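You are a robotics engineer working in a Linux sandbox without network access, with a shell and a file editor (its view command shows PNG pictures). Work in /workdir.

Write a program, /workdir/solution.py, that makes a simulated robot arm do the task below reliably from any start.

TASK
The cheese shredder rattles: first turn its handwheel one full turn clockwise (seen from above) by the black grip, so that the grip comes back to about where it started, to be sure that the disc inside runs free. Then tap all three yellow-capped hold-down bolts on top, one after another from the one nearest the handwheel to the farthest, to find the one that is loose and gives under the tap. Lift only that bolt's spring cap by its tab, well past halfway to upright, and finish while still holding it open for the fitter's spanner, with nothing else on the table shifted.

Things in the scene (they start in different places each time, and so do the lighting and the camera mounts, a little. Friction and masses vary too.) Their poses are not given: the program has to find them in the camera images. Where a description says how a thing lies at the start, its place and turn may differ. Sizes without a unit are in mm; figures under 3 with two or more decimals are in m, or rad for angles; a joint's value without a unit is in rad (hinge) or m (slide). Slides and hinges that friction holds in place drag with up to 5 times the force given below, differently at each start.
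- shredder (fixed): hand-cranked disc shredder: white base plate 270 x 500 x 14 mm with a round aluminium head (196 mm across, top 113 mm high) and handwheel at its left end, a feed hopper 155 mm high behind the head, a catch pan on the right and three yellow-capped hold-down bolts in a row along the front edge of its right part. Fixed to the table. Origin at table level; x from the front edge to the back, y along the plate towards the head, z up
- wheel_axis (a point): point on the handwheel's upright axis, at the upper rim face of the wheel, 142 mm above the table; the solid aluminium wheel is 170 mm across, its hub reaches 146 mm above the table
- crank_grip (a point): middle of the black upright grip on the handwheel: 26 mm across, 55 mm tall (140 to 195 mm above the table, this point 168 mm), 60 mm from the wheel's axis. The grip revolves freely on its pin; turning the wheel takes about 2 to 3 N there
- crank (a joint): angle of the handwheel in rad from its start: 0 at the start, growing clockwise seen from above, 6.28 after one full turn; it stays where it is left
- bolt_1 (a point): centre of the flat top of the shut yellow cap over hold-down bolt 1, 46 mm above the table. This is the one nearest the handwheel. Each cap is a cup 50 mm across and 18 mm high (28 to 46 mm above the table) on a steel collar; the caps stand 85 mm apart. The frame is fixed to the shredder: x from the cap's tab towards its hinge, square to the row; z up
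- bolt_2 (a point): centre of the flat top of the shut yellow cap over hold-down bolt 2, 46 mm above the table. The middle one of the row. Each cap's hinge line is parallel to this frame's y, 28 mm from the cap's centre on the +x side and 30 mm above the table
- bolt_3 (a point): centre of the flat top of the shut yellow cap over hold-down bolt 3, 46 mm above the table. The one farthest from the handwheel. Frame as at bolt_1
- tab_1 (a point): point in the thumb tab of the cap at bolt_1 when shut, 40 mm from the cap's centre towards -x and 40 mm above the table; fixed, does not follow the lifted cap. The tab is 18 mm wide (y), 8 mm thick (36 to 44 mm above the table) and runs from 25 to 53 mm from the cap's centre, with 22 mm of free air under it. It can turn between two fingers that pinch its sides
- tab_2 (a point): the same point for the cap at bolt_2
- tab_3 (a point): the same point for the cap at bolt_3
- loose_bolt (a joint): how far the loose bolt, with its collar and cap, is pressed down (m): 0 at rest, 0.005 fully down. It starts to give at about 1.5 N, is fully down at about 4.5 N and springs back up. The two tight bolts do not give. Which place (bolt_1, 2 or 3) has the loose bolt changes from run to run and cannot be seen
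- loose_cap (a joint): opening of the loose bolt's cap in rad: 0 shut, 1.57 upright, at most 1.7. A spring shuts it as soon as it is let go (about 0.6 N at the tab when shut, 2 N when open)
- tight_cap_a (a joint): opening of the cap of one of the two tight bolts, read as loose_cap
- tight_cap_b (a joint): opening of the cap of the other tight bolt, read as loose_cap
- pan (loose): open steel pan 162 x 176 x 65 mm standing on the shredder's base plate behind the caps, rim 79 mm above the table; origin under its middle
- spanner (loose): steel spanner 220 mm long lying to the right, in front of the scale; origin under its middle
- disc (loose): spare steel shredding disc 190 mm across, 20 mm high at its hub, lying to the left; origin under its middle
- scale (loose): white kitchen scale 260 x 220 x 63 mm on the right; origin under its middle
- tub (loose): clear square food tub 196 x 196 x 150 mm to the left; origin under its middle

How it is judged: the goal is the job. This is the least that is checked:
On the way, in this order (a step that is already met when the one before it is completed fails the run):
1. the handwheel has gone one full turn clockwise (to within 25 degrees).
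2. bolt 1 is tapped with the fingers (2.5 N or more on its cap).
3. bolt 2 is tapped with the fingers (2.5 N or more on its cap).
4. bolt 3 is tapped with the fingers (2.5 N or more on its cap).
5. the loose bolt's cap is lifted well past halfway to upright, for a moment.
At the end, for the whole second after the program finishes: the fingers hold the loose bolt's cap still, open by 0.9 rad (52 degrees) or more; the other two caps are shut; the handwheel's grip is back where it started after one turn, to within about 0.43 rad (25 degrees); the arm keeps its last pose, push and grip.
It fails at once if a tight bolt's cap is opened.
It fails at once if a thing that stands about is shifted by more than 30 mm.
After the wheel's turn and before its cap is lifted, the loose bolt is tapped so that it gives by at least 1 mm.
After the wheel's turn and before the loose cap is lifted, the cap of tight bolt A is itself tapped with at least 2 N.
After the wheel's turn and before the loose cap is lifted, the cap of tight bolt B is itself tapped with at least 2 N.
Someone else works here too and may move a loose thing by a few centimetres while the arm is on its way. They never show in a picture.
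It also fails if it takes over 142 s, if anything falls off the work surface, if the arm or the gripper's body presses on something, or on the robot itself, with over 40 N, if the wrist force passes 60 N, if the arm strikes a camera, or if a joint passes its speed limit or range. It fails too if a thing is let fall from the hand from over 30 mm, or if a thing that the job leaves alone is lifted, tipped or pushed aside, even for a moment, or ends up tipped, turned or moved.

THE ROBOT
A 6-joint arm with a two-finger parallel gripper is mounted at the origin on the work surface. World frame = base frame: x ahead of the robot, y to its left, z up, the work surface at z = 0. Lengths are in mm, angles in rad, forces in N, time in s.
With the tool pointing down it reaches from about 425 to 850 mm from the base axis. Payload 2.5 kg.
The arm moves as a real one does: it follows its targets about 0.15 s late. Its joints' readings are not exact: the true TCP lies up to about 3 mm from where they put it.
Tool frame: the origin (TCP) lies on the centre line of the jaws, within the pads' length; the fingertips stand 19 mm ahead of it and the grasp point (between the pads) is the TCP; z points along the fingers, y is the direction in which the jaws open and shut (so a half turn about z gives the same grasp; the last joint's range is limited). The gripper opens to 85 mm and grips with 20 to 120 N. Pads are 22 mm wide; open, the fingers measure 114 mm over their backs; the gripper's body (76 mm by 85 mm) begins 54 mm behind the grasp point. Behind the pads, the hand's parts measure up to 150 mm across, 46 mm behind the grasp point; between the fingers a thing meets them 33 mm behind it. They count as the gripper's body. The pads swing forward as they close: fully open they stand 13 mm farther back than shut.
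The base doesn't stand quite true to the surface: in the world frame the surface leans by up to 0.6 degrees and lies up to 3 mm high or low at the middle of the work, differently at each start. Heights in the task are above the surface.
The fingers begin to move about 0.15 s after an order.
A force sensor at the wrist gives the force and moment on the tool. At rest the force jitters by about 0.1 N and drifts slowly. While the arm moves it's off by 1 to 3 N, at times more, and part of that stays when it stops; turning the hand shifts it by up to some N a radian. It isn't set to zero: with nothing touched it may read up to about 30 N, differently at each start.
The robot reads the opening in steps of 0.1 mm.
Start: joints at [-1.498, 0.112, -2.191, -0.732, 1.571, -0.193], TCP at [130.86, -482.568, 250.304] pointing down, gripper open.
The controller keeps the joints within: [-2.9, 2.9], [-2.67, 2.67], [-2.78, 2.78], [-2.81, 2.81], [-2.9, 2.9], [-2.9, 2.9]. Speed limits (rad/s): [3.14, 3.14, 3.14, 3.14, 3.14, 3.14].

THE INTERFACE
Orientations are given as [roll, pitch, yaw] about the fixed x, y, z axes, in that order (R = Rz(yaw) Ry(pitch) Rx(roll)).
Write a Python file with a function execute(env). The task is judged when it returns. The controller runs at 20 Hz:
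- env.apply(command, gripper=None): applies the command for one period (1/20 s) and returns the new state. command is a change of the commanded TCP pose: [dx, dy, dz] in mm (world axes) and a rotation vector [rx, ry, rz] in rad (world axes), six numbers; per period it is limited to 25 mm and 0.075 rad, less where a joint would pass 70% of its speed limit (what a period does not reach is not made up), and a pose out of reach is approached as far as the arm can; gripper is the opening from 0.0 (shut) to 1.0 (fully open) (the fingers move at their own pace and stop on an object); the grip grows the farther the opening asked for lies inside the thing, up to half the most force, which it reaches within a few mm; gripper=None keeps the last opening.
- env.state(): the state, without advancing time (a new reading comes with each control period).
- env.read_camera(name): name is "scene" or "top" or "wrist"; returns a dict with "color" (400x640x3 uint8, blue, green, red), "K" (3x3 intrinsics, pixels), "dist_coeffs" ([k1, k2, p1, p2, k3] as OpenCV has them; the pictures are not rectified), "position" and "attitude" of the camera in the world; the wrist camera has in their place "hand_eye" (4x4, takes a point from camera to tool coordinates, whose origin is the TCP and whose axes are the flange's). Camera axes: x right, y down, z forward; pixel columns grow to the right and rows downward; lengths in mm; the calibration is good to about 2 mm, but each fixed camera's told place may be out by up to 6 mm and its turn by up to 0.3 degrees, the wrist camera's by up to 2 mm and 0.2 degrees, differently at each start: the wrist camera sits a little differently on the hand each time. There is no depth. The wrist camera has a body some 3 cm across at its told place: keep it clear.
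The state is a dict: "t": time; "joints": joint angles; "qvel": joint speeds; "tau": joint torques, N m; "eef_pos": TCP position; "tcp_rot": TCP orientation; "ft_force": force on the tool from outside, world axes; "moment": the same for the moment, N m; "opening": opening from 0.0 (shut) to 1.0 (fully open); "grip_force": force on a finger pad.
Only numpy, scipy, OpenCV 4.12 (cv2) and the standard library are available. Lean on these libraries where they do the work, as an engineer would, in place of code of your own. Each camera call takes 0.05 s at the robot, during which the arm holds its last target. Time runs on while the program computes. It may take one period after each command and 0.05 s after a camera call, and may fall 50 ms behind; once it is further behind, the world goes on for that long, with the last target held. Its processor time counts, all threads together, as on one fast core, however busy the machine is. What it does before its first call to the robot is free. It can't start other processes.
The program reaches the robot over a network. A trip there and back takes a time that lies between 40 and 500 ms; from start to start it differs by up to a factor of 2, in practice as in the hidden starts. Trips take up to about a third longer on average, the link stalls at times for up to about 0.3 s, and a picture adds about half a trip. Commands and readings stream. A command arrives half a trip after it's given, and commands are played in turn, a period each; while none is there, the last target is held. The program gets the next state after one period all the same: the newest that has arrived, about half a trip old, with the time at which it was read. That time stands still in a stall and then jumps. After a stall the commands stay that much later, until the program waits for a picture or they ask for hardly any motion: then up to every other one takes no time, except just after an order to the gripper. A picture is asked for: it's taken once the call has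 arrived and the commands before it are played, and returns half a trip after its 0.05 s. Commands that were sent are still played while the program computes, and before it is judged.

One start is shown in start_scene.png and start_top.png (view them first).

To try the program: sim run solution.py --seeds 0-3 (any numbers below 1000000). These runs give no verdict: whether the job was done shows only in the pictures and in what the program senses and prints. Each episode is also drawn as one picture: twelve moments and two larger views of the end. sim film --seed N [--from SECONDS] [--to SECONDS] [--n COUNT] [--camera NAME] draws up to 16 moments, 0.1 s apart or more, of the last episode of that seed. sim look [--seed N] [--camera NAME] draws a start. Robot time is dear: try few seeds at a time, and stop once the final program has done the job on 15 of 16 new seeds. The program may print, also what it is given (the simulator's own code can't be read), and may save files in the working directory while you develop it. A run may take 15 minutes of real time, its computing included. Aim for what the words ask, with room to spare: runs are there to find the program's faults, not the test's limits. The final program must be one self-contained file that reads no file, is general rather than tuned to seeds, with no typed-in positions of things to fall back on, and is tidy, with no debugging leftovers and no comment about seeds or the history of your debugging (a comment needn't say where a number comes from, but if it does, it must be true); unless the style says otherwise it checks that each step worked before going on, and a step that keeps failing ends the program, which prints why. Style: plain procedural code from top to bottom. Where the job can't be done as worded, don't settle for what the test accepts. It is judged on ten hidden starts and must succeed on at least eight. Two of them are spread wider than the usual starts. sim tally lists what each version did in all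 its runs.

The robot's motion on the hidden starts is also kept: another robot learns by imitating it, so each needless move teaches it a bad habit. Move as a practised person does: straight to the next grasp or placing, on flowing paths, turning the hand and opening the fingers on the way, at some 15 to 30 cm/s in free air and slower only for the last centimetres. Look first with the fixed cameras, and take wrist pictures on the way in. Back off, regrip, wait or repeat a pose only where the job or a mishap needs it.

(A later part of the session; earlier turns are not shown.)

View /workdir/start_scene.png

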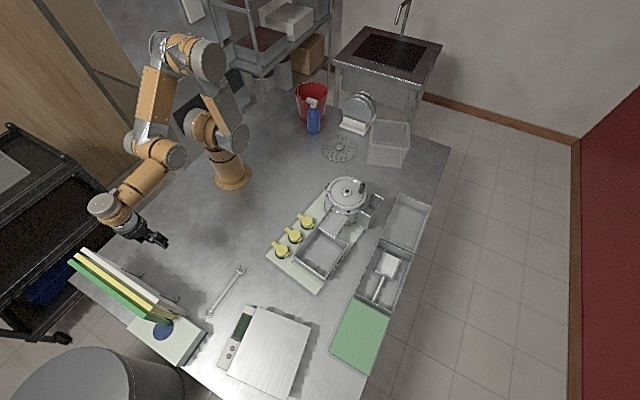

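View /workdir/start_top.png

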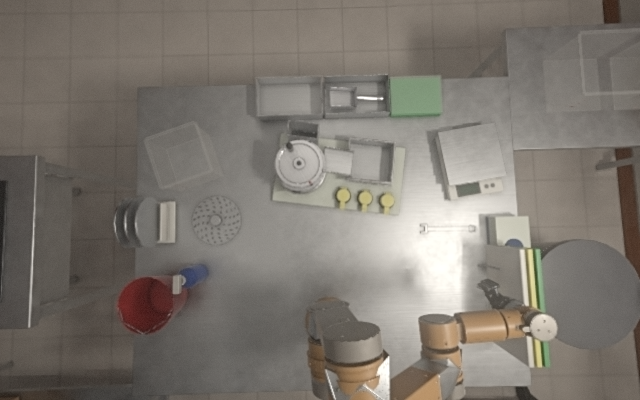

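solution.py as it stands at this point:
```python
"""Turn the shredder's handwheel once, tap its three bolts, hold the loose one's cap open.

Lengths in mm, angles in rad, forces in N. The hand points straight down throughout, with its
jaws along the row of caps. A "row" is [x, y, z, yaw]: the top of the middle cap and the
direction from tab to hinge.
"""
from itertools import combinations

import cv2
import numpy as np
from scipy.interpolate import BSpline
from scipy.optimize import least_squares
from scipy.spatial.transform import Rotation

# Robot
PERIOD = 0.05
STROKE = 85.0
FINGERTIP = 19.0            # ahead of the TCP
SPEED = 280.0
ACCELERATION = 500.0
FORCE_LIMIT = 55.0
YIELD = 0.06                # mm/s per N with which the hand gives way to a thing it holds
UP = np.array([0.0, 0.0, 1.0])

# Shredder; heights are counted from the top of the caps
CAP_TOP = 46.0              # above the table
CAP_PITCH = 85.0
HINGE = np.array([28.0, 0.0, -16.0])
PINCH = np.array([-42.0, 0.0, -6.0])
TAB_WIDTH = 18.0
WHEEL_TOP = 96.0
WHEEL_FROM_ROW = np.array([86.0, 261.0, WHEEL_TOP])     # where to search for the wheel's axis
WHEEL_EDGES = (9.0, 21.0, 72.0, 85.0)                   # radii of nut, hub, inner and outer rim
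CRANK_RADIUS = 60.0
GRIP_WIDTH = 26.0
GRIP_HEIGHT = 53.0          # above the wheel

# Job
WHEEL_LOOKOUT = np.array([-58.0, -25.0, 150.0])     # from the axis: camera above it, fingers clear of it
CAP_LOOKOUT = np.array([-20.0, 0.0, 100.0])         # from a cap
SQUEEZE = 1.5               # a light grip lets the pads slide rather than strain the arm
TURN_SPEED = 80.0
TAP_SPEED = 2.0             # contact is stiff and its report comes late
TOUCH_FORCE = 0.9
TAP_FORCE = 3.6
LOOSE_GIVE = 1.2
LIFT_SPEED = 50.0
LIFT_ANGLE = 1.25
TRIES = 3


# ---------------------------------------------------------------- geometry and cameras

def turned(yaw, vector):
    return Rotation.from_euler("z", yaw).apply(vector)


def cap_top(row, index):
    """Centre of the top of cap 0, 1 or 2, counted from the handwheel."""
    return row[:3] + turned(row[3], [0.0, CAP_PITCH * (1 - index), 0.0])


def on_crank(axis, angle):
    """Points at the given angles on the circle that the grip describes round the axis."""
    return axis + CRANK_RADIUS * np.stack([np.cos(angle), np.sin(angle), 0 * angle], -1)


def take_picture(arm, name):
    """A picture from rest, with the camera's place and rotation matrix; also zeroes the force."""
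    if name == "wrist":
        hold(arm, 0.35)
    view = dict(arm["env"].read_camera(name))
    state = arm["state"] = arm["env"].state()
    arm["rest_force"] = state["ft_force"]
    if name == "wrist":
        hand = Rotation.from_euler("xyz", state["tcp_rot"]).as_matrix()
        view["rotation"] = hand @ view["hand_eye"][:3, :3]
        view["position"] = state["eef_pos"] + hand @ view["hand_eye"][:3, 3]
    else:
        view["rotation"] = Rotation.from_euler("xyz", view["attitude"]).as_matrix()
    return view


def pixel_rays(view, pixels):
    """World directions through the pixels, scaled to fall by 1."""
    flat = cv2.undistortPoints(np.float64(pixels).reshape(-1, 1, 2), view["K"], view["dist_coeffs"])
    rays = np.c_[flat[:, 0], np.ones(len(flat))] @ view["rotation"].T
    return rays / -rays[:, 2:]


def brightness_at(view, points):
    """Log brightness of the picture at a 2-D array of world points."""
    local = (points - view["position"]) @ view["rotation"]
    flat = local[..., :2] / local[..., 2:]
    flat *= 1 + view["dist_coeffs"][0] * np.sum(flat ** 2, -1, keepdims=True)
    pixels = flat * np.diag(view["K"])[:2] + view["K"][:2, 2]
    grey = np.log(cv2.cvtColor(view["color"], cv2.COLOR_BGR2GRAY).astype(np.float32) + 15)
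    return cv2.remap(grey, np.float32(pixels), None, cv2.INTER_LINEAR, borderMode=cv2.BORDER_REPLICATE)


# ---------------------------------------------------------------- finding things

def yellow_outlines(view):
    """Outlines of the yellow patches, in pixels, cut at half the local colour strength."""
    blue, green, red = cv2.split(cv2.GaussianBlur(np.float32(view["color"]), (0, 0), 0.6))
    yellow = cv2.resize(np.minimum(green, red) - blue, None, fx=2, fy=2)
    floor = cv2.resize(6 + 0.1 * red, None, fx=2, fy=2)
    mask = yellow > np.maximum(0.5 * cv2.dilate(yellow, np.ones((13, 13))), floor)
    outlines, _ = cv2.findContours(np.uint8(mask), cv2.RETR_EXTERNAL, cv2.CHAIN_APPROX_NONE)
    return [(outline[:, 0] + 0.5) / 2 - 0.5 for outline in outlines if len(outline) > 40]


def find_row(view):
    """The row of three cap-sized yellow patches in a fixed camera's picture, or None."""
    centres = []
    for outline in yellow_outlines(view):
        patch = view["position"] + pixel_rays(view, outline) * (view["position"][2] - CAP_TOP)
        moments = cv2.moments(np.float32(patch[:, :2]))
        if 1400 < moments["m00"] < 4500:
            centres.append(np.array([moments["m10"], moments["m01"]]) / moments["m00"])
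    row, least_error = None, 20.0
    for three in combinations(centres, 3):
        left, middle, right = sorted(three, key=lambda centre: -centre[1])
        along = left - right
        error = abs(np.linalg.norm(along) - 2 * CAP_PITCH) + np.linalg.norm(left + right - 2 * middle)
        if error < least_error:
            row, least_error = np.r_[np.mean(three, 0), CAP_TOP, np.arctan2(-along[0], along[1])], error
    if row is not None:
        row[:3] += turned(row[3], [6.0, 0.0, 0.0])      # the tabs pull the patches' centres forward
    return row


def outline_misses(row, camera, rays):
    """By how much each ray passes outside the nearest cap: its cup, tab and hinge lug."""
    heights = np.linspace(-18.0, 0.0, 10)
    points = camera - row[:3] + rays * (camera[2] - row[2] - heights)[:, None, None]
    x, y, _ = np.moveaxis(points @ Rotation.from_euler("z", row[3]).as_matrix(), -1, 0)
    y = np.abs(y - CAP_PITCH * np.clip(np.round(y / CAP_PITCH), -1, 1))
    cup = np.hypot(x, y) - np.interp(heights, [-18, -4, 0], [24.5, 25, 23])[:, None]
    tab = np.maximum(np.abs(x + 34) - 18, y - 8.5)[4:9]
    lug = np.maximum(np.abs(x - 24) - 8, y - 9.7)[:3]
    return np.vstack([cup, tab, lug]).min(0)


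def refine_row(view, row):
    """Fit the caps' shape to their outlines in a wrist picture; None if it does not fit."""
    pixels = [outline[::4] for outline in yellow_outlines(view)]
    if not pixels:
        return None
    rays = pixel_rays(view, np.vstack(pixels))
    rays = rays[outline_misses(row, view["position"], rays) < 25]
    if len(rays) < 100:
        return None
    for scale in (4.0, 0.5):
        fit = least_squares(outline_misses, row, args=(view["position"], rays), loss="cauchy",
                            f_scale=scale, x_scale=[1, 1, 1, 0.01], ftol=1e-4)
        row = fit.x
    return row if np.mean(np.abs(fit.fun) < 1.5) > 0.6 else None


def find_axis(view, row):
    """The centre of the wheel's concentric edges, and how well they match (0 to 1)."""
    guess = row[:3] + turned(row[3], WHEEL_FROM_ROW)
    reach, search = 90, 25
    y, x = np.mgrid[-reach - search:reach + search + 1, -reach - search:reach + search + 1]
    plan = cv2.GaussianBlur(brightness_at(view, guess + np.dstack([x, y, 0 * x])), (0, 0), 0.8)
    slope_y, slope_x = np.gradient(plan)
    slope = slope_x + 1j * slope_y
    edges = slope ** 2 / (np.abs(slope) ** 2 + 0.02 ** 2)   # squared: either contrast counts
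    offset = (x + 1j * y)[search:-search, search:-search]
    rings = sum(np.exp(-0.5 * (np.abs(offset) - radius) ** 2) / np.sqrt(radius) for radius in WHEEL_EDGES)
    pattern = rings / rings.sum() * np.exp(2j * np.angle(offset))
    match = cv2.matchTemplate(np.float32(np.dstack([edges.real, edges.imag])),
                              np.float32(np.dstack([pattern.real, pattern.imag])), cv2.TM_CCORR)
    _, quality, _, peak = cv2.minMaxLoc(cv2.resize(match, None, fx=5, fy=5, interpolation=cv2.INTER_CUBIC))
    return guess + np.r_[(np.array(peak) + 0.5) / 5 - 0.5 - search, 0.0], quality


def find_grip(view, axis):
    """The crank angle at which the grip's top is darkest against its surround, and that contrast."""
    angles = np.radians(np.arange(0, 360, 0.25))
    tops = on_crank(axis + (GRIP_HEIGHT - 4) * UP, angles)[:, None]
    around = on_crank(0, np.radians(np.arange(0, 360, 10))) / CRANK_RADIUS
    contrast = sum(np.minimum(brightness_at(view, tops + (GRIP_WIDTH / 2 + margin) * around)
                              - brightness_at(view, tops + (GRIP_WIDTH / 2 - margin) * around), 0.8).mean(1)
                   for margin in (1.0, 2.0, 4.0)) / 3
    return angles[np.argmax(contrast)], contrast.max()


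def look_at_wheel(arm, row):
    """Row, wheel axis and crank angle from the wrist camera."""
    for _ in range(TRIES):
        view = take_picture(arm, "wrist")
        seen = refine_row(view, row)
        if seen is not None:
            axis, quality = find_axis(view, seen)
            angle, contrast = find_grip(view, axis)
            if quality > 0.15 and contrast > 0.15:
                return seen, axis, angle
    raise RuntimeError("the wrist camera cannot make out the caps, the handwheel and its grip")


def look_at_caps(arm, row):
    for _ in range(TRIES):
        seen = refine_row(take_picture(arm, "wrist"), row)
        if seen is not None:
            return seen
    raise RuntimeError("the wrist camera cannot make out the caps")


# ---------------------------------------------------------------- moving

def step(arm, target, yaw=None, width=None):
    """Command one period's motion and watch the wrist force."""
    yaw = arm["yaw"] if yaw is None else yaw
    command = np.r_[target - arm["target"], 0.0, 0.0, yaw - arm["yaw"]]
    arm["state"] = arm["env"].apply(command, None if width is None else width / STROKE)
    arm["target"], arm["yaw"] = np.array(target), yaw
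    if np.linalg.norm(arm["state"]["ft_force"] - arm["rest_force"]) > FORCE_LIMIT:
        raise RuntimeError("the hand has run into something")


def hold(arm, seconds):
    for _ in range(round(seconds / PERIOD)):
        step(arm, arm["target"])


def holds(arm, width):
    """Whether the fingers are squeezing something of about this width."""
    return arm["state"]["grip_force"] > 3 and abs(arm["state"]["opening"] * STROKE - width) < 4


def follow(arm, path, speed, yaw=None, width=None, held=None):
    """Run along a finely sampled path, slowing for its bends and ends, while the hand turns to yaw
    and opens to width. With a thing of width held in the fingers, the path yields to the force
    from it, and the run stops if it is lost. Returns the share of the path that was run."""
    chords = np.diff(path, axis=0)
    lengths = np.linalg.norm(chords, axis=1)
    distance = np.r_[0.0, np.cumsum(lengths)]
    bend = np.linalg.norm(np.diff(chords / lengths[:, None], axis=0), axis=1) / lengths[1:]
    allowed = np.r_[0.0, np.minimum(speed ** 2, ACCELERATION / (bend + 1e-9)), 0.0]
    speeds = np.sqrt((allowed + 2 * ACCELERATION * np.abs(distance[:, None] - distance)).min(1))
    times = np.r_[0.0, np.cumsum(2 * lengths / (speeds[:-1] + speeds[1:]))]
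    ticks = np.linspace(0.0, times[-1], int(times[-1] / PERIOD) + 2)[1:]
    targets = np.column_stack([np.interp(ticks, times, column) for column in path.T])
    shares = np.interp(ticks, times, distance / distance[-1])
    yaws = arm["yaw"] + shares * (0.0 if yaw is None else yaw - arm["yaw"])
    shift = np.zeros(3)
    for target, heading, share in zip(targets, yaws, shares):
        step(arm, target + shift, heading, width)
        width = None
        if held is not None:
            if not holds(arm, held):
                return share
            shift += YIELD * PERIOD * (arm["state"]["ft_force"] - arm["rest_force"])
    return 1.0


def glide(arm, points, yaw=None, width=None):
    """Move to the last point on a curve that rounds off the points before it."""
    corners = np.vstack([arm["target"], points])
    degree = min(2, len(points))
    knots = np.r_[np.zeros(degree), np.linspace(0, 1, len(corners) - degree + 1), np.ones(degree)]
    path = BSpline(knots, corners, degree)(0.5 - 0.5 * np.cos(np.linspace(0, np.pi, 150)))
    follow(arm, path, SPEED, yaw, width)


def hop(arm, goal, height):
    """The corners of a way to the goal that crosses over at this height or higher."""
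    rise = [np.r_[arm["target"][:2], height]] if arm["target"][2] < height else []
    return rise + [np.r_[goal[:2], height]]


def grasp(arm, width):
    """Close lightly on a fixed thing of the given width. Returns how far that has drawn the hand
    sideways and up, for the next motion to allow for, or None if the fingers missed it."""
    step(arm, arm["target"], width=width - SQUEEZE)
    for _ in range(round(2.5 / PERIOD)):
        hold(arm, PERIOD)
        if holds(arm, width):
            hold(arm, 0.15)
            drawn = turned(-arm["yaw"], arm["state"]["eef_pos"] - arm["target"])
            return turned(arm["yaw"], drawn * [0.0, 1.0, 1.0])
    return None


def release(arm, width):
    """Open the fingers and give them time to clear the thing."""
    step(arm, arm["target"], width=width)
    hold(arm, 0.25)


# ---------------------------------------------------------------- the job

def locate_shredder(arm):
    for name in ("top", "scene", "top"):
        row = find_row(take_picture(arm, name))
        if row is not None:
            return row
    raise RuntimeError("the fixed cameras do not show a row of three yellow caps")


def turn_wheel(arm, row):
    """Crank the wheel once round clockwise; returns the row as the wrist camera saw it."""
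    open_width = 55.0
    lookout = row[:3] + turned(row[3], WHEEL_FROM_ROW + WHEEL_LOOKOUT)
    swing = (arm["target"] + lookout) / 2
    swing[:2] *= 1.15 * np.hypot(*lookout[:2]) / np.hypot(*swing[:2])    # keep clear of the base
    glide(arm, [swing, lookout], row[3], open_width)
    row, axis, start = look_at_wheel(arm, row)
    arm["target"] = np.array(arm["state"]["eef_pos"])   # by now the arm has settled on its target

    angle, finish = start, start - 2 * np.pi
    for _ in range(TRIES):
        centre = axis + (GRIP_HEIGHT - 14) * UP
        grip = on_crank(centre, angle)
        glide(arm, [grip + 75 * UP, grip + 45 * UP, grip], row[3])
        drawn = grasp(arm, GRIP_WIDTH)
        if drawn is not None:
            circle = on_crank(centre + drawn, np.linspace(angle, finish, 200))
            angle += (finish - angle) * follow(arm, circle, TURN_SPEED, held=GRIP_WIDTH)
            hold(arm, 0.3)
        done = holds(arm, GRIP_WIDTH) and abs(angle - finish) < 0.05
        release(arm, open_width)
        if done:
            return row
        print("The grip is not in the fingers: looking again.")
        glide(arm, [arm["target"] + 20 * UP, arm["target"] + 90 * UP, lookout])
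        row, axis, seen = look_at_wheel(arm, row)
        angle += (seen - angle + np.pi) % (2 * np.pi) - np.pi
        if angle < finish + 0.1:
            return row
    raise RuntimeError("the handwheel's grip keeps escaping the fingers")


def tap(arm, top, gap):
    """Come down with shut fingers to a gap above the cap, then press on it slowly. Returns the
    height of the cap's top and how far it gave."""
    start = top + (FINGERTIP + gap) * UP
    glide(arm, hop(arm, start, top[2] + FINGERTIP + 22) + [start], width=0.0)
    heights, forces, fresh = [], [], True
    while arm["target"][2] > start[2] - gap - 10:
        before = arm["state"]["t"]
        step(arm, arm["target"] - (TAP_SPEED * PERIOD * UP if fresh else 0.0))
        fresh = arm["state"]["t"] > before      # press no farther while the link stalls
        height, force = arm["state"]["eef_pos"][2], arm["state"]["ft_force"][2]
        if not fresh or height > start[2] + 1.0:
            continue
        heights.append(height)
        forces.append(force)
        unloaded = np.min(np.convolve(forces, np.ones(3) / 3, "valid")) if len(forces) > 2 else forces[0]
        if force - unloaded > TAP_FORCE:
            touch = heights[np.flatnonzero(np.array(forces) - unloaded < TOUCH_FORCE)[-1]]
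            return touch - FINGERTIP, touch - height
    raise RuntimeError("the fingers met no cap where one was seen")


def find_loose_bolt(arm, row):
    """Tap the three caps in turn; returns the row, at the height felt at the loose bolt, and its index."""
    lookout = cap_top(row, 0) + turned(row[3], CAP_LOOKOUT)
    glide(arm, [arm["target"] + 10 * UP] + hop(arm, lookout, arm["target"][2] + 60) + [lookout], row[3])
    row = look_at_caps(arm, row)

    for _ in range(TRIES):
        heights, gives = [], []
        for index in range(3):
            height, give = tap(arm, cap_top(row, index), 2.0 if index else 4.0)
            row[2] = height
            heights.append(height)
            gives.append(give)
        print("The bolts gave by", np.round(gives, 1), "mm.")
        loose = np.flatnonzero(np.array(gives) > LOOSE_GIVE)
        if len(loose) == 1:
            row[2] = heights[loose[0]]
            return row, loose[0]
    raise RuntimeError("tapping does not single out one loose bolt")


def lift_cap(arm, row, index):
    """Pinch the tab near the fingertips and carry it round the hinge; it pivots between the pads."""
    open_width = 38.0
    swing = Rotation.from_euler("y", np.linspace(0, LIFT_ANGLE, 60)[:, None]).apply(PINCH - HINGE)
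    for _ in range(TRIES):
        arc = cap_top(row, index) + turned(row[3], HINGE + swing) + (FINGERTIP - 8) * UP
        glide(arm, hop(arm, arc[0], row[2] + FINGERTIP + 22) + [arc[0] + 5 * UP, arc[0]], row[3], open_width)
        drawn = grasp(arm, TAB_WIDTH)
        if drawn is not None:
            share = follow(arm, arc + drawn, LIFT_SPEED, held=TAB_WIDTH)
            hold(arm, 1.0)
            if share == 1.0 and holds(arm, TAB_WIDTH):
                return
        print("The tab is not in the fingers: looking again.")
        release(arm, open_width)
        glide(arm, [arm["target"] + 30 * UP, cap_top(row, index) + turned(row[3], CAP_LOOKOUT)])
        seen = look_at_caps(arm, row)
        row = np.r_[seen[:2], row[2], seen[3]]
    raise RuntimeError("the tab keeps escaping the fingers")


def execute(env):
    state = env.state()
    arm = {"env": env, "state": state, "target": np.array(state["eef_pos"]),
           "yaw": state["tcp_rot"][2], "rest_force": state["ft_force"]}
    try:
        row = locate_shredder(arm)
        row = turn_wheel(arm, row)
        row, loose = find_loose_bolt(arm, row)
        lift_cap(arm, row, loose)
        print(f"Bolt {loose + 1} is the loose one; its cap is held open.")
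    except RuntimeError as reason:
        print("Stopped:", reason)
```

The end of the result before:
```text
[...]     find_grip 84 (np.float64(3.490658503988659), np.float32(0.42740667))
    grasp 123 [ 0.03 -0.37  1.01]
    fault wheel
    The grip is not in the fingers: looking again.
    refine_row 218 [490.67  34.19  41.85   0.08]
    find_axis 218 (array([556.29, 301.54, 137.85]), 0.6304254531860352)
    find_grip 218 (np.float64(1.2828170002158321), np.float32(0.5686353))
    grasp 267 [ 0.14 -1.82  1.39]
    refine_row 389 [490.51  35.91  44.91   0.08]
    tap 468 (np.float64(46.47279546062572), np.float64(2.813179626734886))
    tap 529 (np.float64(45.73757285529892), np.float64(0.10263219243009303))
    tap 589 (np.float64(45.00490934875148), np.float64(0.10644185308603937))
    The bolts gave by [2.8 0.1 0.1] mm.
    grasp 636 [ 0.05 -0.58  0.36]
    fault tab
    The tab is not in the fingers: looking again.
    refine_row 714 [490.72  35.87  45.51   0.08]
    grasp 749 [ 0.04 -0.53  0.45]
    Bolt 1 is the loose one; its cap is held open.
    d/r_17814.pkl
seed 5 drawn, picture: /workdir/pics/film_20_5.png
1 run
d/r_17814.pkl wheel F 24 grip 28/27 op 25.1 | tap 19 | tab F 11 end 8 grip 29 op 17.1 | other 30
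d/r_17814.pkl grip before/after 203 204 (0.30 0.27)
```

```bash
cd /workdir; sed -i 's/^TOUCH_FORCE = 0.9/TOUCH_FORCE = 1.4/; s/^TAP_FORCE = 3.6/TAP_FORCE = 4.0/; s/^LOOSE_GIVE = 1.2/LOOSE_GIVE = 1.0/' solution.py; cat solution.py; sim run solution.py --seeds 5000-5007
```

```text
"""Turn the shredder's handwheel once, tap its three bolts, hold the loose one's cap open.

Lengths in mm, angles in rad, forces in N. The hand points straight down throughout, with its
jaws along the row of caps. A "row" is [x, y, z, yaw]: the top of the middle cap and the
direction from tab to hinge.
"""
from itertools import combinations

import cv2
import numpy as np
from scipy.interpolate import BSpline
from scipy.optimize import least_squares
from scipy.spatial.transform import Rotation

# Robot
PERIOD = 0.05
STROKE = 85.0
FINGERTIP = 19.0            # ahead of the TCP
SPEED = 280.0
ACCELERATION = 500.0
FORCE_LIMIT = 55.0
YIELD = 0.06                # mm/s per N with which the hand gives way to a thing it holds
UP = np.array([0.0, 0.0, 1.0])

# Shredder; heights are counted from the top of the caps
CAP_TOP = 46.0              # above the table
CAP_PITCH = 85.0
HINGE = np.array([28.0, 0.0, -16.0])
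PINCH = np.array([-42.0, 0.0, -6.0])
TAB_WIDTH = 18.0
WHEEL_TOP = 96.0
WHEEL_FROM_ROW = np.array([86.0, 261.0, WHEEL_TOP])     # where to search for the wheel's axis
WHEEL_EDGES = (9.0, 21.0, 72.0, 85.0)                   # radii of nut, hub, inner and outer rim
CRANK_RADIUS = 60.0
GRIP_WIDTH = 26.0
GRIP_HEIGHT = 53.0          # above the wheel

# Job
WHEEL_LOOKOUT = np.array([-58.0, -25.0, 150.0])     # from the axis: camera above it, fingers clear of it
CAP_LOOKOUT = np.array([-20.0, 0.0, 100.0])         # from a cap
SQUEEZE = 1.5               # a light grip lets the pads slide rather than strain the arm
TURN_SPEED = 80.0
TAP_SPEED = 2.0             # contact is stiff and its report comes late
TOUCH_FORCE = 1.4
TAP_FORCE = 4.0
LOOSE_GIVE = 1.0
LIFT_SPEED = 50.0
LIFT_ANGLE = 1.25
TRIES = 3


# ---------------------------------------------------------------- geometry and cameras

def turned(yaw, vector):
    return Rotation.from_euler("z", yaw).apply(vector)


def cap_top(row, index):
    """Centre of the top of cap 0, 1 or 2, counted from the handwheel."""
    return row[:3] + turned(row[3], [0.0, CAP_PITCH * (1 - index), 0.0])


def on_crank(axis, angle):
    """Points at the given angles on the circle that the grip describes round the axis."""
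    return axis + CRANK_RADIUS * np.stack([np.cos(angle), np.sin(angle), 0 * angle], -1)


def take_picture(arm, name):
    """A picture from rest, with the camera's place and rotation matrix; also zeroes the force."""
    if name == "wrist":
        hold(arm, 0.35)
    view = dict(arm["env"].read_camera(name))
    state = arm["state"] = arm["env"].state()
    arm["rest_force"] = state["ft_force"]
    if name == "wrist":
        hand = Rotation.from_euler("xyz", state["tcp_rot"]).as_matrix()
        view["rotation"] = hand @ view["hand_eye"][:3, :3]
        view["position"] = state["eef_pos"] + hand @ view["hand_eye"][:3, 3]
    else:
        view["rotation"] = Rotation.from_euler("xyz", view["attitude"]).as_matrix()
    return view


def pixel_rays(view, pixels):
    """World directions through the pixels, scaled to fall by 1."""
    flat = cv2.undistortPoints(np.float64(pixels).reshape(-1, 1, 2), view["K"], view["dist_coeffs"])
    rays = np.c_[flat[:, 0], np.ones(len(flat))] @ view["rotation"].T
    return rays / -rays[:, 2:]


def brightness_at(view, points):
    """Log brightness of the picture at a 2-D array of world points."""
    local = (points - view["position"]) @ view["rotation"]
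    flat = local[..., :2] / local[..., 2:]
    flat *= 1 + view["dist_coeffs"][0] * np.sum(flat ** 2, -1, keepdims=True)
    pixels = flat * np.diag(view["K"])[:2] + view["K"][:2, 2]
    grey = np.log(cv2.cvtColor(view["color"], cv2.COLOR_BGR2GRAY).astype(np.float32) + 15)
    return cv2.remap(grey, np.float32(pixels), None, cv2.INTER_LINEAR, borderMode=cv2.BORDER_REPLICATE)


# ---------------------------------------------------------------- finding things

def yellow_outlines(view):
    """Outlines of the yellow patches, in pixels, cut at half the local colour strength."""
    blue, green, red = cv2.split(cv2.GaussianBlur(np.float32(view["color"]), (0, 0), 0.6))
    yellow = cv2.resize(np.minimum(green, red) - blue, None, fx=2, fy=2)
    floor = cv2.resize(6 + 0.1 * red, None, fx=2, fy=2)
    mask = yellow > np.maximum(0.5 * cv2.dilate(yellow, np.ones((13, 13))), floor)
    outlines, _ = cv2.findContours(np.uint8(mask), cv2.RETR_EXTERNAL, cv2.CHAIN_APPROX_NONE)
    return [(outline[:, 0] + 0.5) / 2 - 0.5 for outline in outlines if len(outline) > 40]


def find_row(view):
    """The row of three cap-sized yellow patches in a fixed camera's picture, or None."""
    centres = []
    for outline in yellow_outlines(view):
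        patch = view["position"] + pixel_rays(view, outline) * (view["position"][2] - CAP_TOP)
        moments = cv2.moments(np.float32(patch[:, :2]))
        if 1400 < moments["m00"] < 4500:
            centres.append(np.array([moments["m10"], moments["m01"]]) / moments["m00"])
    row, least_error = None, 20.0
    for three in combinations(centres, 3):
        left, middle, right = sorted(three, key=lambda centre: -centre[1])
        along = left - right
        error = abs(np.linalg.norm(along) - 2 * CAP_PITCH) + np.linalg.norm(left + right - 2 * middle)
        if error < least_error:
            row, least_error = np.r_[np.mean(three, 0), CAP_TOP, np.arctan2(-along[0], along[1])], error
    if row is not None:
        row[:3] += turned(row[3], [6.0, 0.0, 0.0])      # the tabs pull the patches' centres forward
    return row


def outline_misses(row, camera, rays):
    """By how much each ray passes outside the nearest cap: its cup, tab and hinge lug."""
    heights = np.linspace(-18.0, 0.0, 10)
    points = camera - row[:3] + rays * (camera[2] - row[2] - heights)[:, None, None]
    x, y, _ = np.moveaxis(points @ Rotation.from_euler("z", row[3]).as_matrix(), -1, 0)
    y = np.abs(y - CAP_PITCH * np.clip(np.round(y / CAP_PITCH), -1, 1))
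    cup = np.hypot(x, y) - np.interp(heights, [-18, -4, 0], [24.5, 25, 23])[:, None]
    tab = np.maximum(np.abs(x + 34) - 18, y - 8.5)[4:9]
    lug = np.maximum(np.abs(x - 24) - 8, y - 9.7)[:3]
    return np.vstack([cup, tab, lug]).min(0)


def refine_row(view, row):
    """Fit the caps' shape to their outlines in a wrist picture; None if it does not fit."""
    pixels = [outline[::4] for outline in yellow_outlines(view)]
    if not pixels:
        return None
    rays = pixel_rays(view, np.vstack(pixels))
    rays = rays[outline_misses(row, view["position"], rays) < 25]
    if len(rays) < 100:
        return None
    for scale in (4.0, 0.5):
        fit = least_squares(outline_misses, row, args=(view["position"], rays), loss="cauchy",
                            f_scale=scale, x_scale=[1, 1, 1, 0.01], ftol=1e-4)
        row = fit.x
    return row if np.mean(np.abs(fit.fun) < 1.5) > 0.6 else None


def find_axis(view, row):
    """The centre of the wheel's concentric edges, and how well they match (0 to 1)."""
    guess = row[:3] + turned(row[3], WHEEL_FROM_ROW)
    reach, search = 90, 25
    y, x = np.mgrid[-reach - search:reach + search + 1, -reach - search:reach + search + 1]
    plan = cv2.GaussianBlur(brightness_at(view, guess + np.dstack([x, y, 0 * x])), (0, 0), 0.8)
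    slope_y, slope_x = np.gradient(plan)
    slope = slope_x + 1j * slope_y
    edges = slope ** 2 / (np.abs(slope) ** 2 + 0.02 ** 2)   # squared: either contrast counts
    offset = (x + 1j * y)[search:-search, search:-search]
    rings = sum(np.exp(-0.5 * (np.abs(offset) - radius) ** 2) / np.sqrt(radius) for radius in WHEEL_EDGES)
    pattern = rings / rings.sum() * np.exp(2j * np.angle(offset))
    match = cv2.matchTemplate(np.float32(np.dstack([edges.real, edges.imag])),
                              np.float32(np.dstack([pattern.real, pattern.imag])), cv2.TM_CCORR)
    _, quality, _, peak = cv2.minMaxLoc(cv2.resize(match, None, fx=5, fy=5, interpolation=cv2.INTER_CUBIC))
    return guess + np.r_[(np.array(peak) + 0.5) / 5 - 0.5 - search, 0.0], quality


def find_grip(view, axis):
    """The crank angle at which the grip's top is darkest against its surround, and that contrast."""
    angles = np.radians(np.arange(0, 360, 0.25))
    tops = on_crank(axis + (GRIP_HEIGHT - 4) * UP, angles)[:, None]
    around = on_crank(0, np.radians(np.arange(0, 360, 10))) / CRANK_RADIUS
    contrast = sum(np.minimum(brightness_at(view, tops + (GRIP_WIDTH / 2 + margin) * around)
                              - brightness_at(view, tops + (GRIP_WIDTH / 2 - margin) * around), 0.8).mean(1)
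                   for margin in (1.0, 2.0, 4.0)) / 3
    return angles[np.argmax(contrast)], contrast.max()


def look_at_wheel(arm, row):
    """Row, wheel axis and crank angle from the wrist camera."""
    for _ in range(TRIES):
        view = take_picture(arm, "wrist")
        seen = refine_row(view, row)
        if seen is not None:
            axis, quality = find_axis(view, seen)
            angle, contrast = find_grip(view, axis)
            if quality > 0.15 and contrast > 0.15:
                return seen, axis, angle
    raise RuntimeError("the wrist camera cannot make out the caps, the handwheel and its grip")


def look_at_caps(arm, row):
    for _ in range(TRIES):
        seen = refine_row(take_picture(arm, "wrist"), row)
        if seen is not None:
            return seen
    raise RuntimeError("the wrist camera cannot make out the caps")


# ---------------------------------------------------------------- moving

def step(arm, target, yaw=None, width=None):
    """Command one period's motion and watch the wrist force."""
    yaw = arm["yaw"] if yaw is None else yaw
    command = np.r_[target - arm["target"], 0.0, 0.0, yaw - arm["yaw"]]
    arm["state"] = arm["env"].apply(command, None if width is None else width / STROKE)
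    arm["target"], arm["yaw"] = np.array(target), yaw
    if np.linalg.norm(arm["state"]["ft_force"] - arm["rest_force"]) > FORCE_LIMIT:
        raise RuntimeError("the hand has run into something")


def hold(arm, seconds):
    for _ in range(round(seconds / PERIOD)):
        step(arm, arm["target"])


def holds(arm, width):
    """Whether the fingers are squeezing something of about this width."""
    return arm["state"]["grip_force"] > 3 and abs(arm["state"]["opening"] * STROKE - width) < 4


def follow(arm, path, speed, yaw=None, width=None, held=None):
    """Run along a finely sampled path, slowing for its bends and ends, while the hand turns to yaw
    and opens to width. With a thing of width held in the fingers, the path yields to the force
    from it, and the run stops if it is lost. Returns the share of the path that was run."""
    chords = np.diff(path, axis=0)
    lengths = np.linalg.norm(chords, axis=1)
    distance = np.r_[0.0, np.cumsum(lengths)]
    bend = np.linalg.norm(np.diff(chords / lengths[:, None], axis=0), axis=1) / lengths[1:]
    allowed = np.r_[0.0, np.minimum(speed ** 2, ACCELERATION / (bend + 1e-9)), 0.0]
    speeds = np.sqrt((allowed + 2 * ACCELERATION * np.abs(distance[:, None] - distance)).min(1))
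    times = np.r_[0.0, np.cumsum(2 * lengths / (speeds[:-1] + speeds[1:]))]
    ticks = np.linspace(0.0, times[-1], int(times[-1] / PERIOD) + 2)[1:]
    targets = np.column_stack([np.interp(ticks, times, column) for column in path.T])
    shares = np.interp(ticks, times, distance / distance[-1])
    yaws = arm["yaw"] + shares * (0.0 if yaw is None else yaw - arm["yaw"])
    shift = np.zeros(3)
    for target, heading, share in zip(targets, yaws, shares):
        step(arm, target + shift, heading, width)
        width = None
        if held is not None:
            if not holds(arm, held):
                return share
            shift += YIELD * PERIOD * (arm["state"]["ft_force"] - arm["rest_force"])
    return 1.0


def glide(arm, points, yaw=None, width=None):
    """Move to the last point on a curve that rounds off the points before it."""
    corners = np.vstack([arm["target"], points])
    degree = min(2, len(points))
    knots = np.r_[np.zeros(degree), np.linspace(0, 1, len(corners) - degree + 1), np.ones(degree)]
    path = BSpline(knots, corners, degree)(0.5 - 0.5 * np.cos(np.linspace(0, np.pi, 150)))
    follow(arm, path, SPEED, yaw, width)


def hop(arm, goal, height):
    """The corners of a way to the goal that crosses over at this height or higher."""
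    rise = [np.r_[arm["target"][:2], height]] if arm["target"][2] < height else []
    return rise + [np.r_[goal[:2], height]]


def grasp(arm, width):
    """Close lightly on a fixed thing of the given width. Returns how far that has drawn the hand
    sideways and up, for the next motion to allow for, or None if the fingers missed it."""
    step(arm, arm["target"], width=width - SQUEEZE)
    for _ in range(round(2.5 / PERIOD)):
        hold(arm, PERIOD)
        if holds(arm, width):
            hold(arm, 0.15)
            drawn = turned(-arm["yaw"], arm["state"]["eef_pos"] - arm["target"])
            return turned(arm["yaw"], drawn * [0.0, 1.0, 1.0])
    return None


def release(arm, width):
    """Open the fingers and give them time to clear the thing."""
    step(arm, arm["target"], width=width)
    hold(arm, 0.25)


# ---------------------------------------------------------------- the job

def locate_shredder(arm):
    for name in ("top", "scene", "top"):
        row = find_row(take_picture(arm, name))
        if row is not None:
            return row
    raise RuntimeError("the fixed cameras do not show a row of three yellow caps")


def turn_wheel(arm, row):
    """Crank the wheel once round clockwise; returns the row as the wrist camera saw it."""
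    open_width = 55.0
    lookout = row[:3] + turned(row[3], WHEEL_FROM_ROW + WHEEL_LOOKOUT)
    swing = (arm["target"] + lookout) / 2
    swing[:2] *= 1.15 * np.hypot(*lookout[:2]) / np.hypot(*swing[:2])    # keep clear of the base
    glide(arm, [swing, lookout], row[3], open_width)
    row, axis, start = look_at_wheel(arm, row)
    arm["target"] = np.array(arm["state"]["eef_pos"])   # by now the arm has settled on its target

    angle, finish = start, start - 2 * np.pi
    for _ in range(TRIES):
        centre = axis + (GRIP_HEIGHT - 14) * UP
        grip = on_crank(centre, angle)
        glide(arm, [grip + 75 * UP, grip + 45 * UP, grip], row[3])
        drawn = grasp(arm, GRIP_WIDTH)
        if drawn is not None:
            circle = on_crank(centre + drawn, np.linspace(angle, finish, 200))
            angle += (finish - angle) * follow(arm, circle, TURN_SPEED, held=GRIP_WIDTH)
            hold(arm, 0.3)
        done = holds(arm, GRIP_WIDTH) and abs(angle - finish) < 0.05
        release(arm, open_width)
        if done:
            return row
        print("The grip is not in the fingers: looking again.")
        glide(arm, [arm["target"] + 20 * UP, arm["target"] + 90 * UP, lookout])
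        row, axis, seen = look_at_wheel(arm, row)
        angle += (seen - angle + np.pi) % (2 * np.pi) - np.pi
        if angle < finish + 0.1:
            return row
    raise RuntimeError("the handwheel's grip keeps escaping the fingers")


def tap(arm, top, gap):
    """Come down with shut fingers to a gap above the cap, then press on it slowly. Returns the
    height of the cap's top and how far it gave."""
    start = top + (FINGERTIP + gap) * UP
    glide(arm, hop(arm, start, top[2] + FINGERTIP + 22) + [start], width=0.0)
    heights, forces, fresh = [], [], True
    while arm["target"][2] > start[2] - gap - 10:
        before = arm["state"]["t"]
        step(arm, arm["target"] - (TAP_SPEED * PERIOD * UP if fresh else 0.0))
        fresh = arm["state"]["t"] > before      # press no farther while the link stalls
        height, force = arm["state"]["eef_pos"][2], arm["state"]["ft_force"][2]
        if not fresh or height > start[2] + 1.0:
            continue
        heights.append(height)
        forces.append(force)
        unloaded = np.min(np.convolve(forces, np.ones(3) / 3, "valid")) if len(forces) > 2 else forces[0]
        if force - unloaded > TAP_FORCE:
            touch = heights[np.flatnonzero(np.array(forces) - unloaded < TOUCH_FORCE)[-1]]
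            return touch - FINGERTIP, touch - height
    raise RuntimeError("the fingers met no cap where one was seen")


def find_loose_bolt(arm, row):
    """Tap the three caps in turn; returns the row, at the height felt at the loose bolt, and its index."""
    lookout = cap_top(row, 0) + turned(row[3], CAP_LOOKOUT)
    glide(arm, [arm["target"] + 10 * UP] + hop(arm, lookout, arm["target"][2] + 60) + [lookout], row[3])
    row = look_at_caps(arm, row)

    for _ in range(TRIES):
        heights, gives = [], []
        for index in range(3):
            height, give = tap(arm, cap_top(row, index), 2.0 if index else 4.0)
            row[2] = height
            heights.append(height)
            gives.append(give)
        print("The bolts gave by", np.round(gives, 1), "mm.")
        loose = np.flatnonzero(np.array(gives) > LOOSE_GIVE)
        if len(loose) == 1:
            row[2] = heights[loose[0]]
            return row, loose[0]
    raise RuntimeError("tapping does not single out one loose bolt")


def lift_cap(arm, row, index):
    """Pinch the tab near the fingertips and carry it round the hinge; it pivots between the pads."""
    open_width = 38.0
    swing = Rotation.from_euler("y", np.linspace(0, LIFT_ANGLE, 60)[:, None]).apply(PINCH - HINGE)
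    for _ in range(TRIES):
        arc = cap_top(row, index) + turned(row[3], HINGE + swing) + (FINGERTIP - 8) * UP
        glide(arm, hop(arm, arc[0], row[2] + FINGERTIP + 22) + [arc[0] + 5 * UP, arc[0]], row[3], open_width)
        drawn = grasp(arm, TAB_WIDTH)
        if drawn is not None:
            share = follow(arm, arc + drawn, LIFT_SPEED, held=TAB_WIDTH)
            hold(arm, 1.0)
            if share == 1.0 and holds(arm, TAB_WIDTH):
                return
        print("The tab is not in the fingers: looking again.")
        release(arm, open_width)
        glide(arm, [arm["target"] + 30 * UP, cap_top(row, index) + turned(row[3], CAP_LOOKOUT)])
        seen = look_at_caps(arm, row)
        row = np.r_[seen[:2], row[2], seen[3]]
    raise RuntimeError("the tab keeps escaping the fingers")


def execute(env):
    state = env.state()
    arm = {"env": env, "state": state, "target": np.array(state["eef_pos"]),
           "yaw": state["tcp_rot"][2], "rest_force": state["ft_force"]}
    try:
        row = locate_shredder(arm)
        row = turn_wheel(arm, row)
        row, loose = find_loose_bolt(arm, row)
        lift_cap(arm, row, loose)
        print(f"Bolt {loose + 1} is the loose one; its cap is held open.")
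    except RuntimeError as reason:
        print("Stopped:", reason)
seed 5000: ran (31.62 s, 0.06 s of it while the program computed)
  peaks (forces smoothed over 0.04 s; joint_speed as a share of its limit): {'wrist_N': 25.07, 'joint_speed': 0.28}
  printed:
    The bolts gave by [0.1 4.  0.1] mm.
    Bolt 2 is the loose one; its cap is held open.
seed 5001: ran (7.5 s)
  peaks (forces smoothed over 0.04 s; joint_speed as a share of its limit): {'wrist_N': 0.7, 'joint_speed': 0.19}
  printed:
    Stopped: the wrist camera cannot make out the caps, the handwheel and its grip
seed 5002: ran (32.78 s, 0.06 s of it while the program computed)
  peaks (forces smoothed over 0.04 s; joint_speed as a share of its limit): {'wrist_N': 21.77, 'joint_speed': 0.25}
  printed:
    The bolts gave by [0.1 0.1 4.1] mm.
    Bolt 3 is the loose one; its cap is held open.
seed 5003: ran (33.36 s, 0.05 s of it while the program computed)
  peaks (forces smoothed over 0.04 s; joint_speed as a share of its limit): {'wrist_N': 35.94, 'joint_speed': 0.22}
  printed:
    The bolts gave by [3.8 0.1 0.1] mm.
    Bolt 1 is the loose one; its cap is held open.
seed 5004: ran (32.87 s, 0.06 s of it while the program computed)
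  peaks (forces smoothed over 0.04 s; joint_speed as a share of its limit): {'wrist_N': 17.88, 'joint_speed': 0.25}
  printed:
    The bolts gave by [0.1 3.7 0.1] mm.
    Bolt 2 is the loose one; its cap is held open.
seed 5005: ran (7.63 s)
  peaks (forces smoothed over 0.04 s; joint_speed as a share of its limit): {'wrist_N': 0.75, 'joint_speed': 0.18}
  printed:
    Stopped: the wrist camera cannot make out the caps, the handwheel and its grip
seed 5006: ran (33.08 s, 0.07 s of it while the program computed)
  peaks (forces smoothed over 0.04 s; joint_speed as a share of its limit): {'wrist_N': 28.51, 'joint_speed': 0.28}
  printed:
    The bolts gave by [3.7 0.1 0.1] mm.
    Bolt 1 is the loose one; its cap is held open.
seed 5007: ran (33.09 s, 0.05 s of it while the program computed)
  peaks (forces smoothed over 0.04 s; joint_speed as a share of its limit): {'wrist_N': 21.05, 'joint_speed': 0.23}
  printed:
    The bolts gave by [3.9 0.1 0.1] mm.
    Bolt 1 is the loose one; its cap is held open.
seed 5000 drawn, picture: /workdir/pics/film_28_5000.png
seed 5001 drawn, picture: /workdir/pics/film_28_5001.png
seed 5002 drawn, picture: /workdir/pics/film_28_5002.png
seed 5003 drawn, picture: /workdir/pics/film_28_5003.png
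seed 5004 drawn, picture: /workdir/pics/film_28_5004.png
seed 5005 drawn, picture: /workdir/pics/film_28_5005.png
seed 5006 drawn, picture: /workdir/pics/film_28_5006.png
seed 5007 drawn, picture: /workdir/pics/film_28_5007.png
8 run
```

```bash
cd /workdir; cat solution.py wrap.txt > dev.py; sim run dev.py --seeds 5001,5005 | tee out.txt; cat > t4.py <<'E'
import pickle,sys,numpy as np,cv2,vis1,solution as S
def V(c,s):
    v=vis1.view(c,s); v['rotation']=v['R']; v['position']=v['p']; return v
r=[]
for fn in sys.argv[1:]:
    log,pics=pickle.load(open(fn,'rb')); v=V(*pics[1][1:3]); im=cv2.resize(v['color'],None,fx=2,fy=2,interpolation=cv2.INTER_CUBIC)
    for o in S.yellow_outlines(v):
        for u in o[::2]: cv2.circle(im,tuple(int(a) for a in (u+.5)*2),0,(0,0,255),-1)
    r.append(im)
cv2.imwrite('a.png',np.vstack(r))
E
python3 t4.py $(grep -o 'd/r_.*pkl' out.txt)
```

View /workdir/a.png

```text
seed 5001: ran (8.92 s)
  peaks (forces smoothed over 0.04 s; joint_speed as a share of its limit): {'wrist_N': 0.7, 'joint_speed': 0.19}
  printed:
    find_row 0 [ 498.29 -148.97   46.      0.18]
    refine_row 69 None
    refine_row 76 None
    refine_row 83 None
    Stopped: the wrist camera cannot make out the caps, the handwheel and its grip
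    d/r_24814.pkl
seed 5005: ran (9.05 s)
  peaks (forces smoothed over 0.04 s; joint_speed as a share of its limit): {'wrist_N': 0.75, 'joint_speed': 0.18}
  printed:
    find_row 0 [ 518.89 -131.49   46.     -0.02]
    refine_row 74 None
    refine_row 81 None
    refine_row 88 None
    Stopped: the wrist camera cannot make out the caps, the handwheel and its grip
    d/r_24813.pkl
seed 5001 drawn, picture: /workdir/pics/film_30_5001.png
seed 5005 drawn, picture: /workdir/pics/film_30_5005.png
2 run
```

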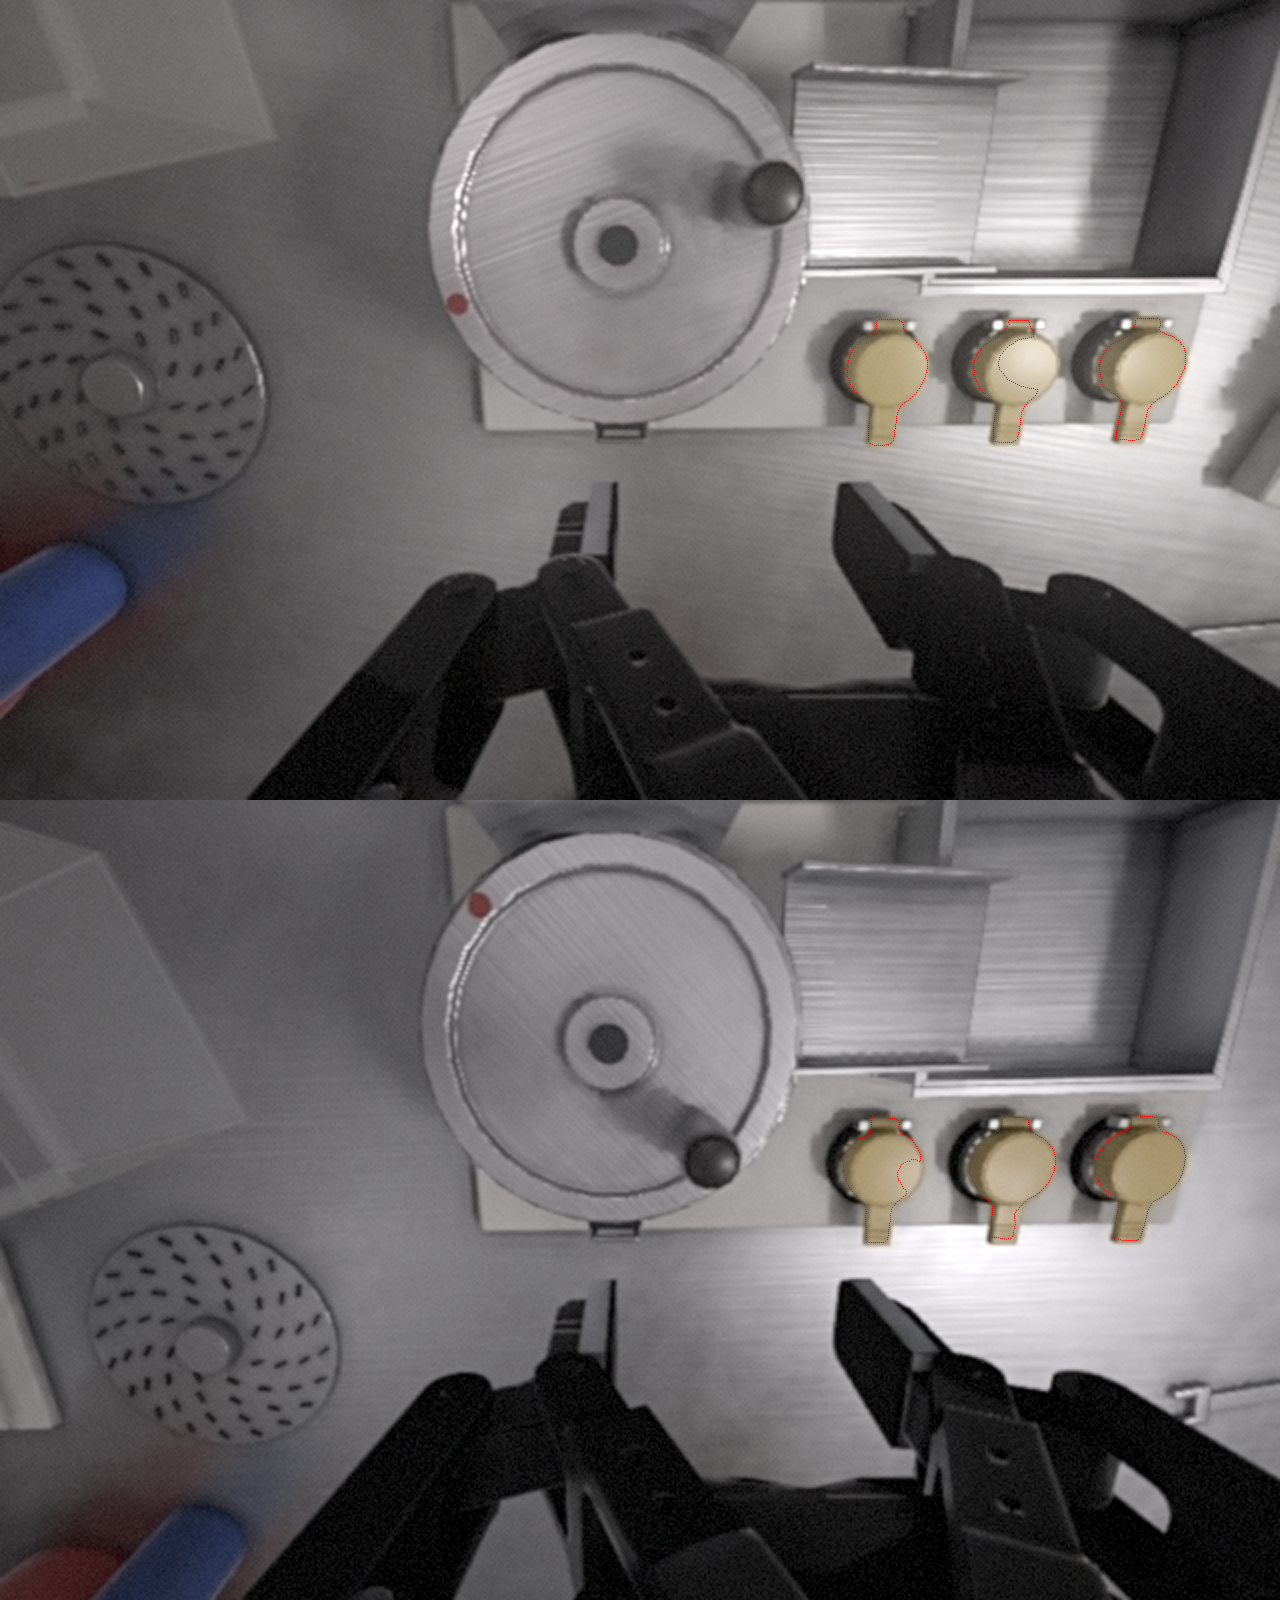

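```bash
cd /workdir; cat > t5.py <<'E'
import pickle,glob,numpy as np,cv2,vis1,solution as S
def V(c,s):
    v=vis1.view(c,s); v['rotation']=v['R']; v['position']=v['p']; return v
seen=set()
for fn in sorted(glob.glob('d/r_*')):
    log,pics=pickle.load(open(fn,'rb')); row=S.find_row(V(*pics[0][1:3])); k=tuple(row.round())
    if k in seen: continue
    seen.add(k)
    v=V(*pics[1][1:3]); im=cv2.GaussianBlur(v['color'],(0,0),1.5); r=S.refine_row(v,row); r=row if r is None else r
    px=lambda P: im[tuple(vis1.proj(v,P)[0].astype(int)[::-1])]
    print(fn,[px(S.cap_top(r,i)) for i in range(3)],'plate',px(r[:3]+S.turned(r[3],[-30,140,-32])),px(r[:3]+S.turned(r[3],[-32,-42,-32])),'med',np.median(im.reshape(-1,3),0))
E
python3 t5.py | sed 's/array//g; s/, dtype=uint8//g'
```

```text
d/r_10461.pkl [([109, 148, 165]), ([101, 144, 162]), ([ 96, 141, 160])] plate [170 172 174] [149 157 160] med [93. 91. 91.]
d/r_10472.pkl [([ 90, 134, 149]), ([ 92, 140, 156]), ([ 95, 146, 162])] plate [148 153 156] [146 156 161] med [107. 112. 113.]
d/r_14725.pkl [([109, 156, 168]), ([104, 154, 166]), ([105, 155, 167])] plate [166 165 168] [149 155 159] med [105. 102. 104.]
d/r_14731.pkl [([ 97, 143, 151]), ([ 86, 130, 137]), ([ 74, 114, 120])] plate [152 154 157] [121 128 131] med [95. 96. 97.]
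d/r_17814.pkl [([ 95, 137, 153]), ([ 91, 137, 154]), ([ 84, 129, 146])] plate [150 155 156] [137 145 148] med [87. 85. 88.]
d/r_24813.pkl [([143, 171, 186]), ([153, 177, 191]), ([114, 152, 171])] plate [166 168 171] [173 175 179] med [101.  99. 101.]
d/r_24814.pkl [([128, 166, 182]), ([176, 200, 212]), ([150, 184, 199])] plate [170 170 173] [199 201 205] med [ 98.  98. 101.]
d/r_3884.pkl [([ 88, 133, 143]), ([ 86, 133, 144]), ([ 77, 120, 130])] plate [141 144 146] [126 133 137] med [89. 90. 91.]
d/r_5240.pkl [([ 84, 124, 141]), ([ 75, 116, 133]), ([ 67, 107, 122])] plate [130 133 137] [108 114 120] med [81. 83. 85.]
d/r_5241.pkl [([102, 153, 176]), ([103, 154, 177]), ([101, 152, 174])] plate [115 119 122] [127 135 140] med [103. 102. 106.]
d/r_5243.pkl [([122, 170, 189]), ([118, 169, 188]), ([111, 163, 182])] plate [176 180 184] [154 165 171] med [106. 102. 105.]
d/r_9455.pkl [([ 79, 122, 135]), ([ 72, 113, 125]), ([ 66, 105, 118])] plate [110 113 115] [ 98 105 108] med [86. 86. 88.]
d/r_9456.pkl [([ 95, 138, 159]), ([ 91, 135, 156]), ([ 84, 127, 147])] plate [147 155 156] [128 139 142] med [ 96.  98. 100.]
d/r_9458.pkl [([103, 156, 172]), ([104, 157, 174]), ([101, 154, 170])] plate [159 161 164] [152 162 167] med [102. 104. 105.]
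```

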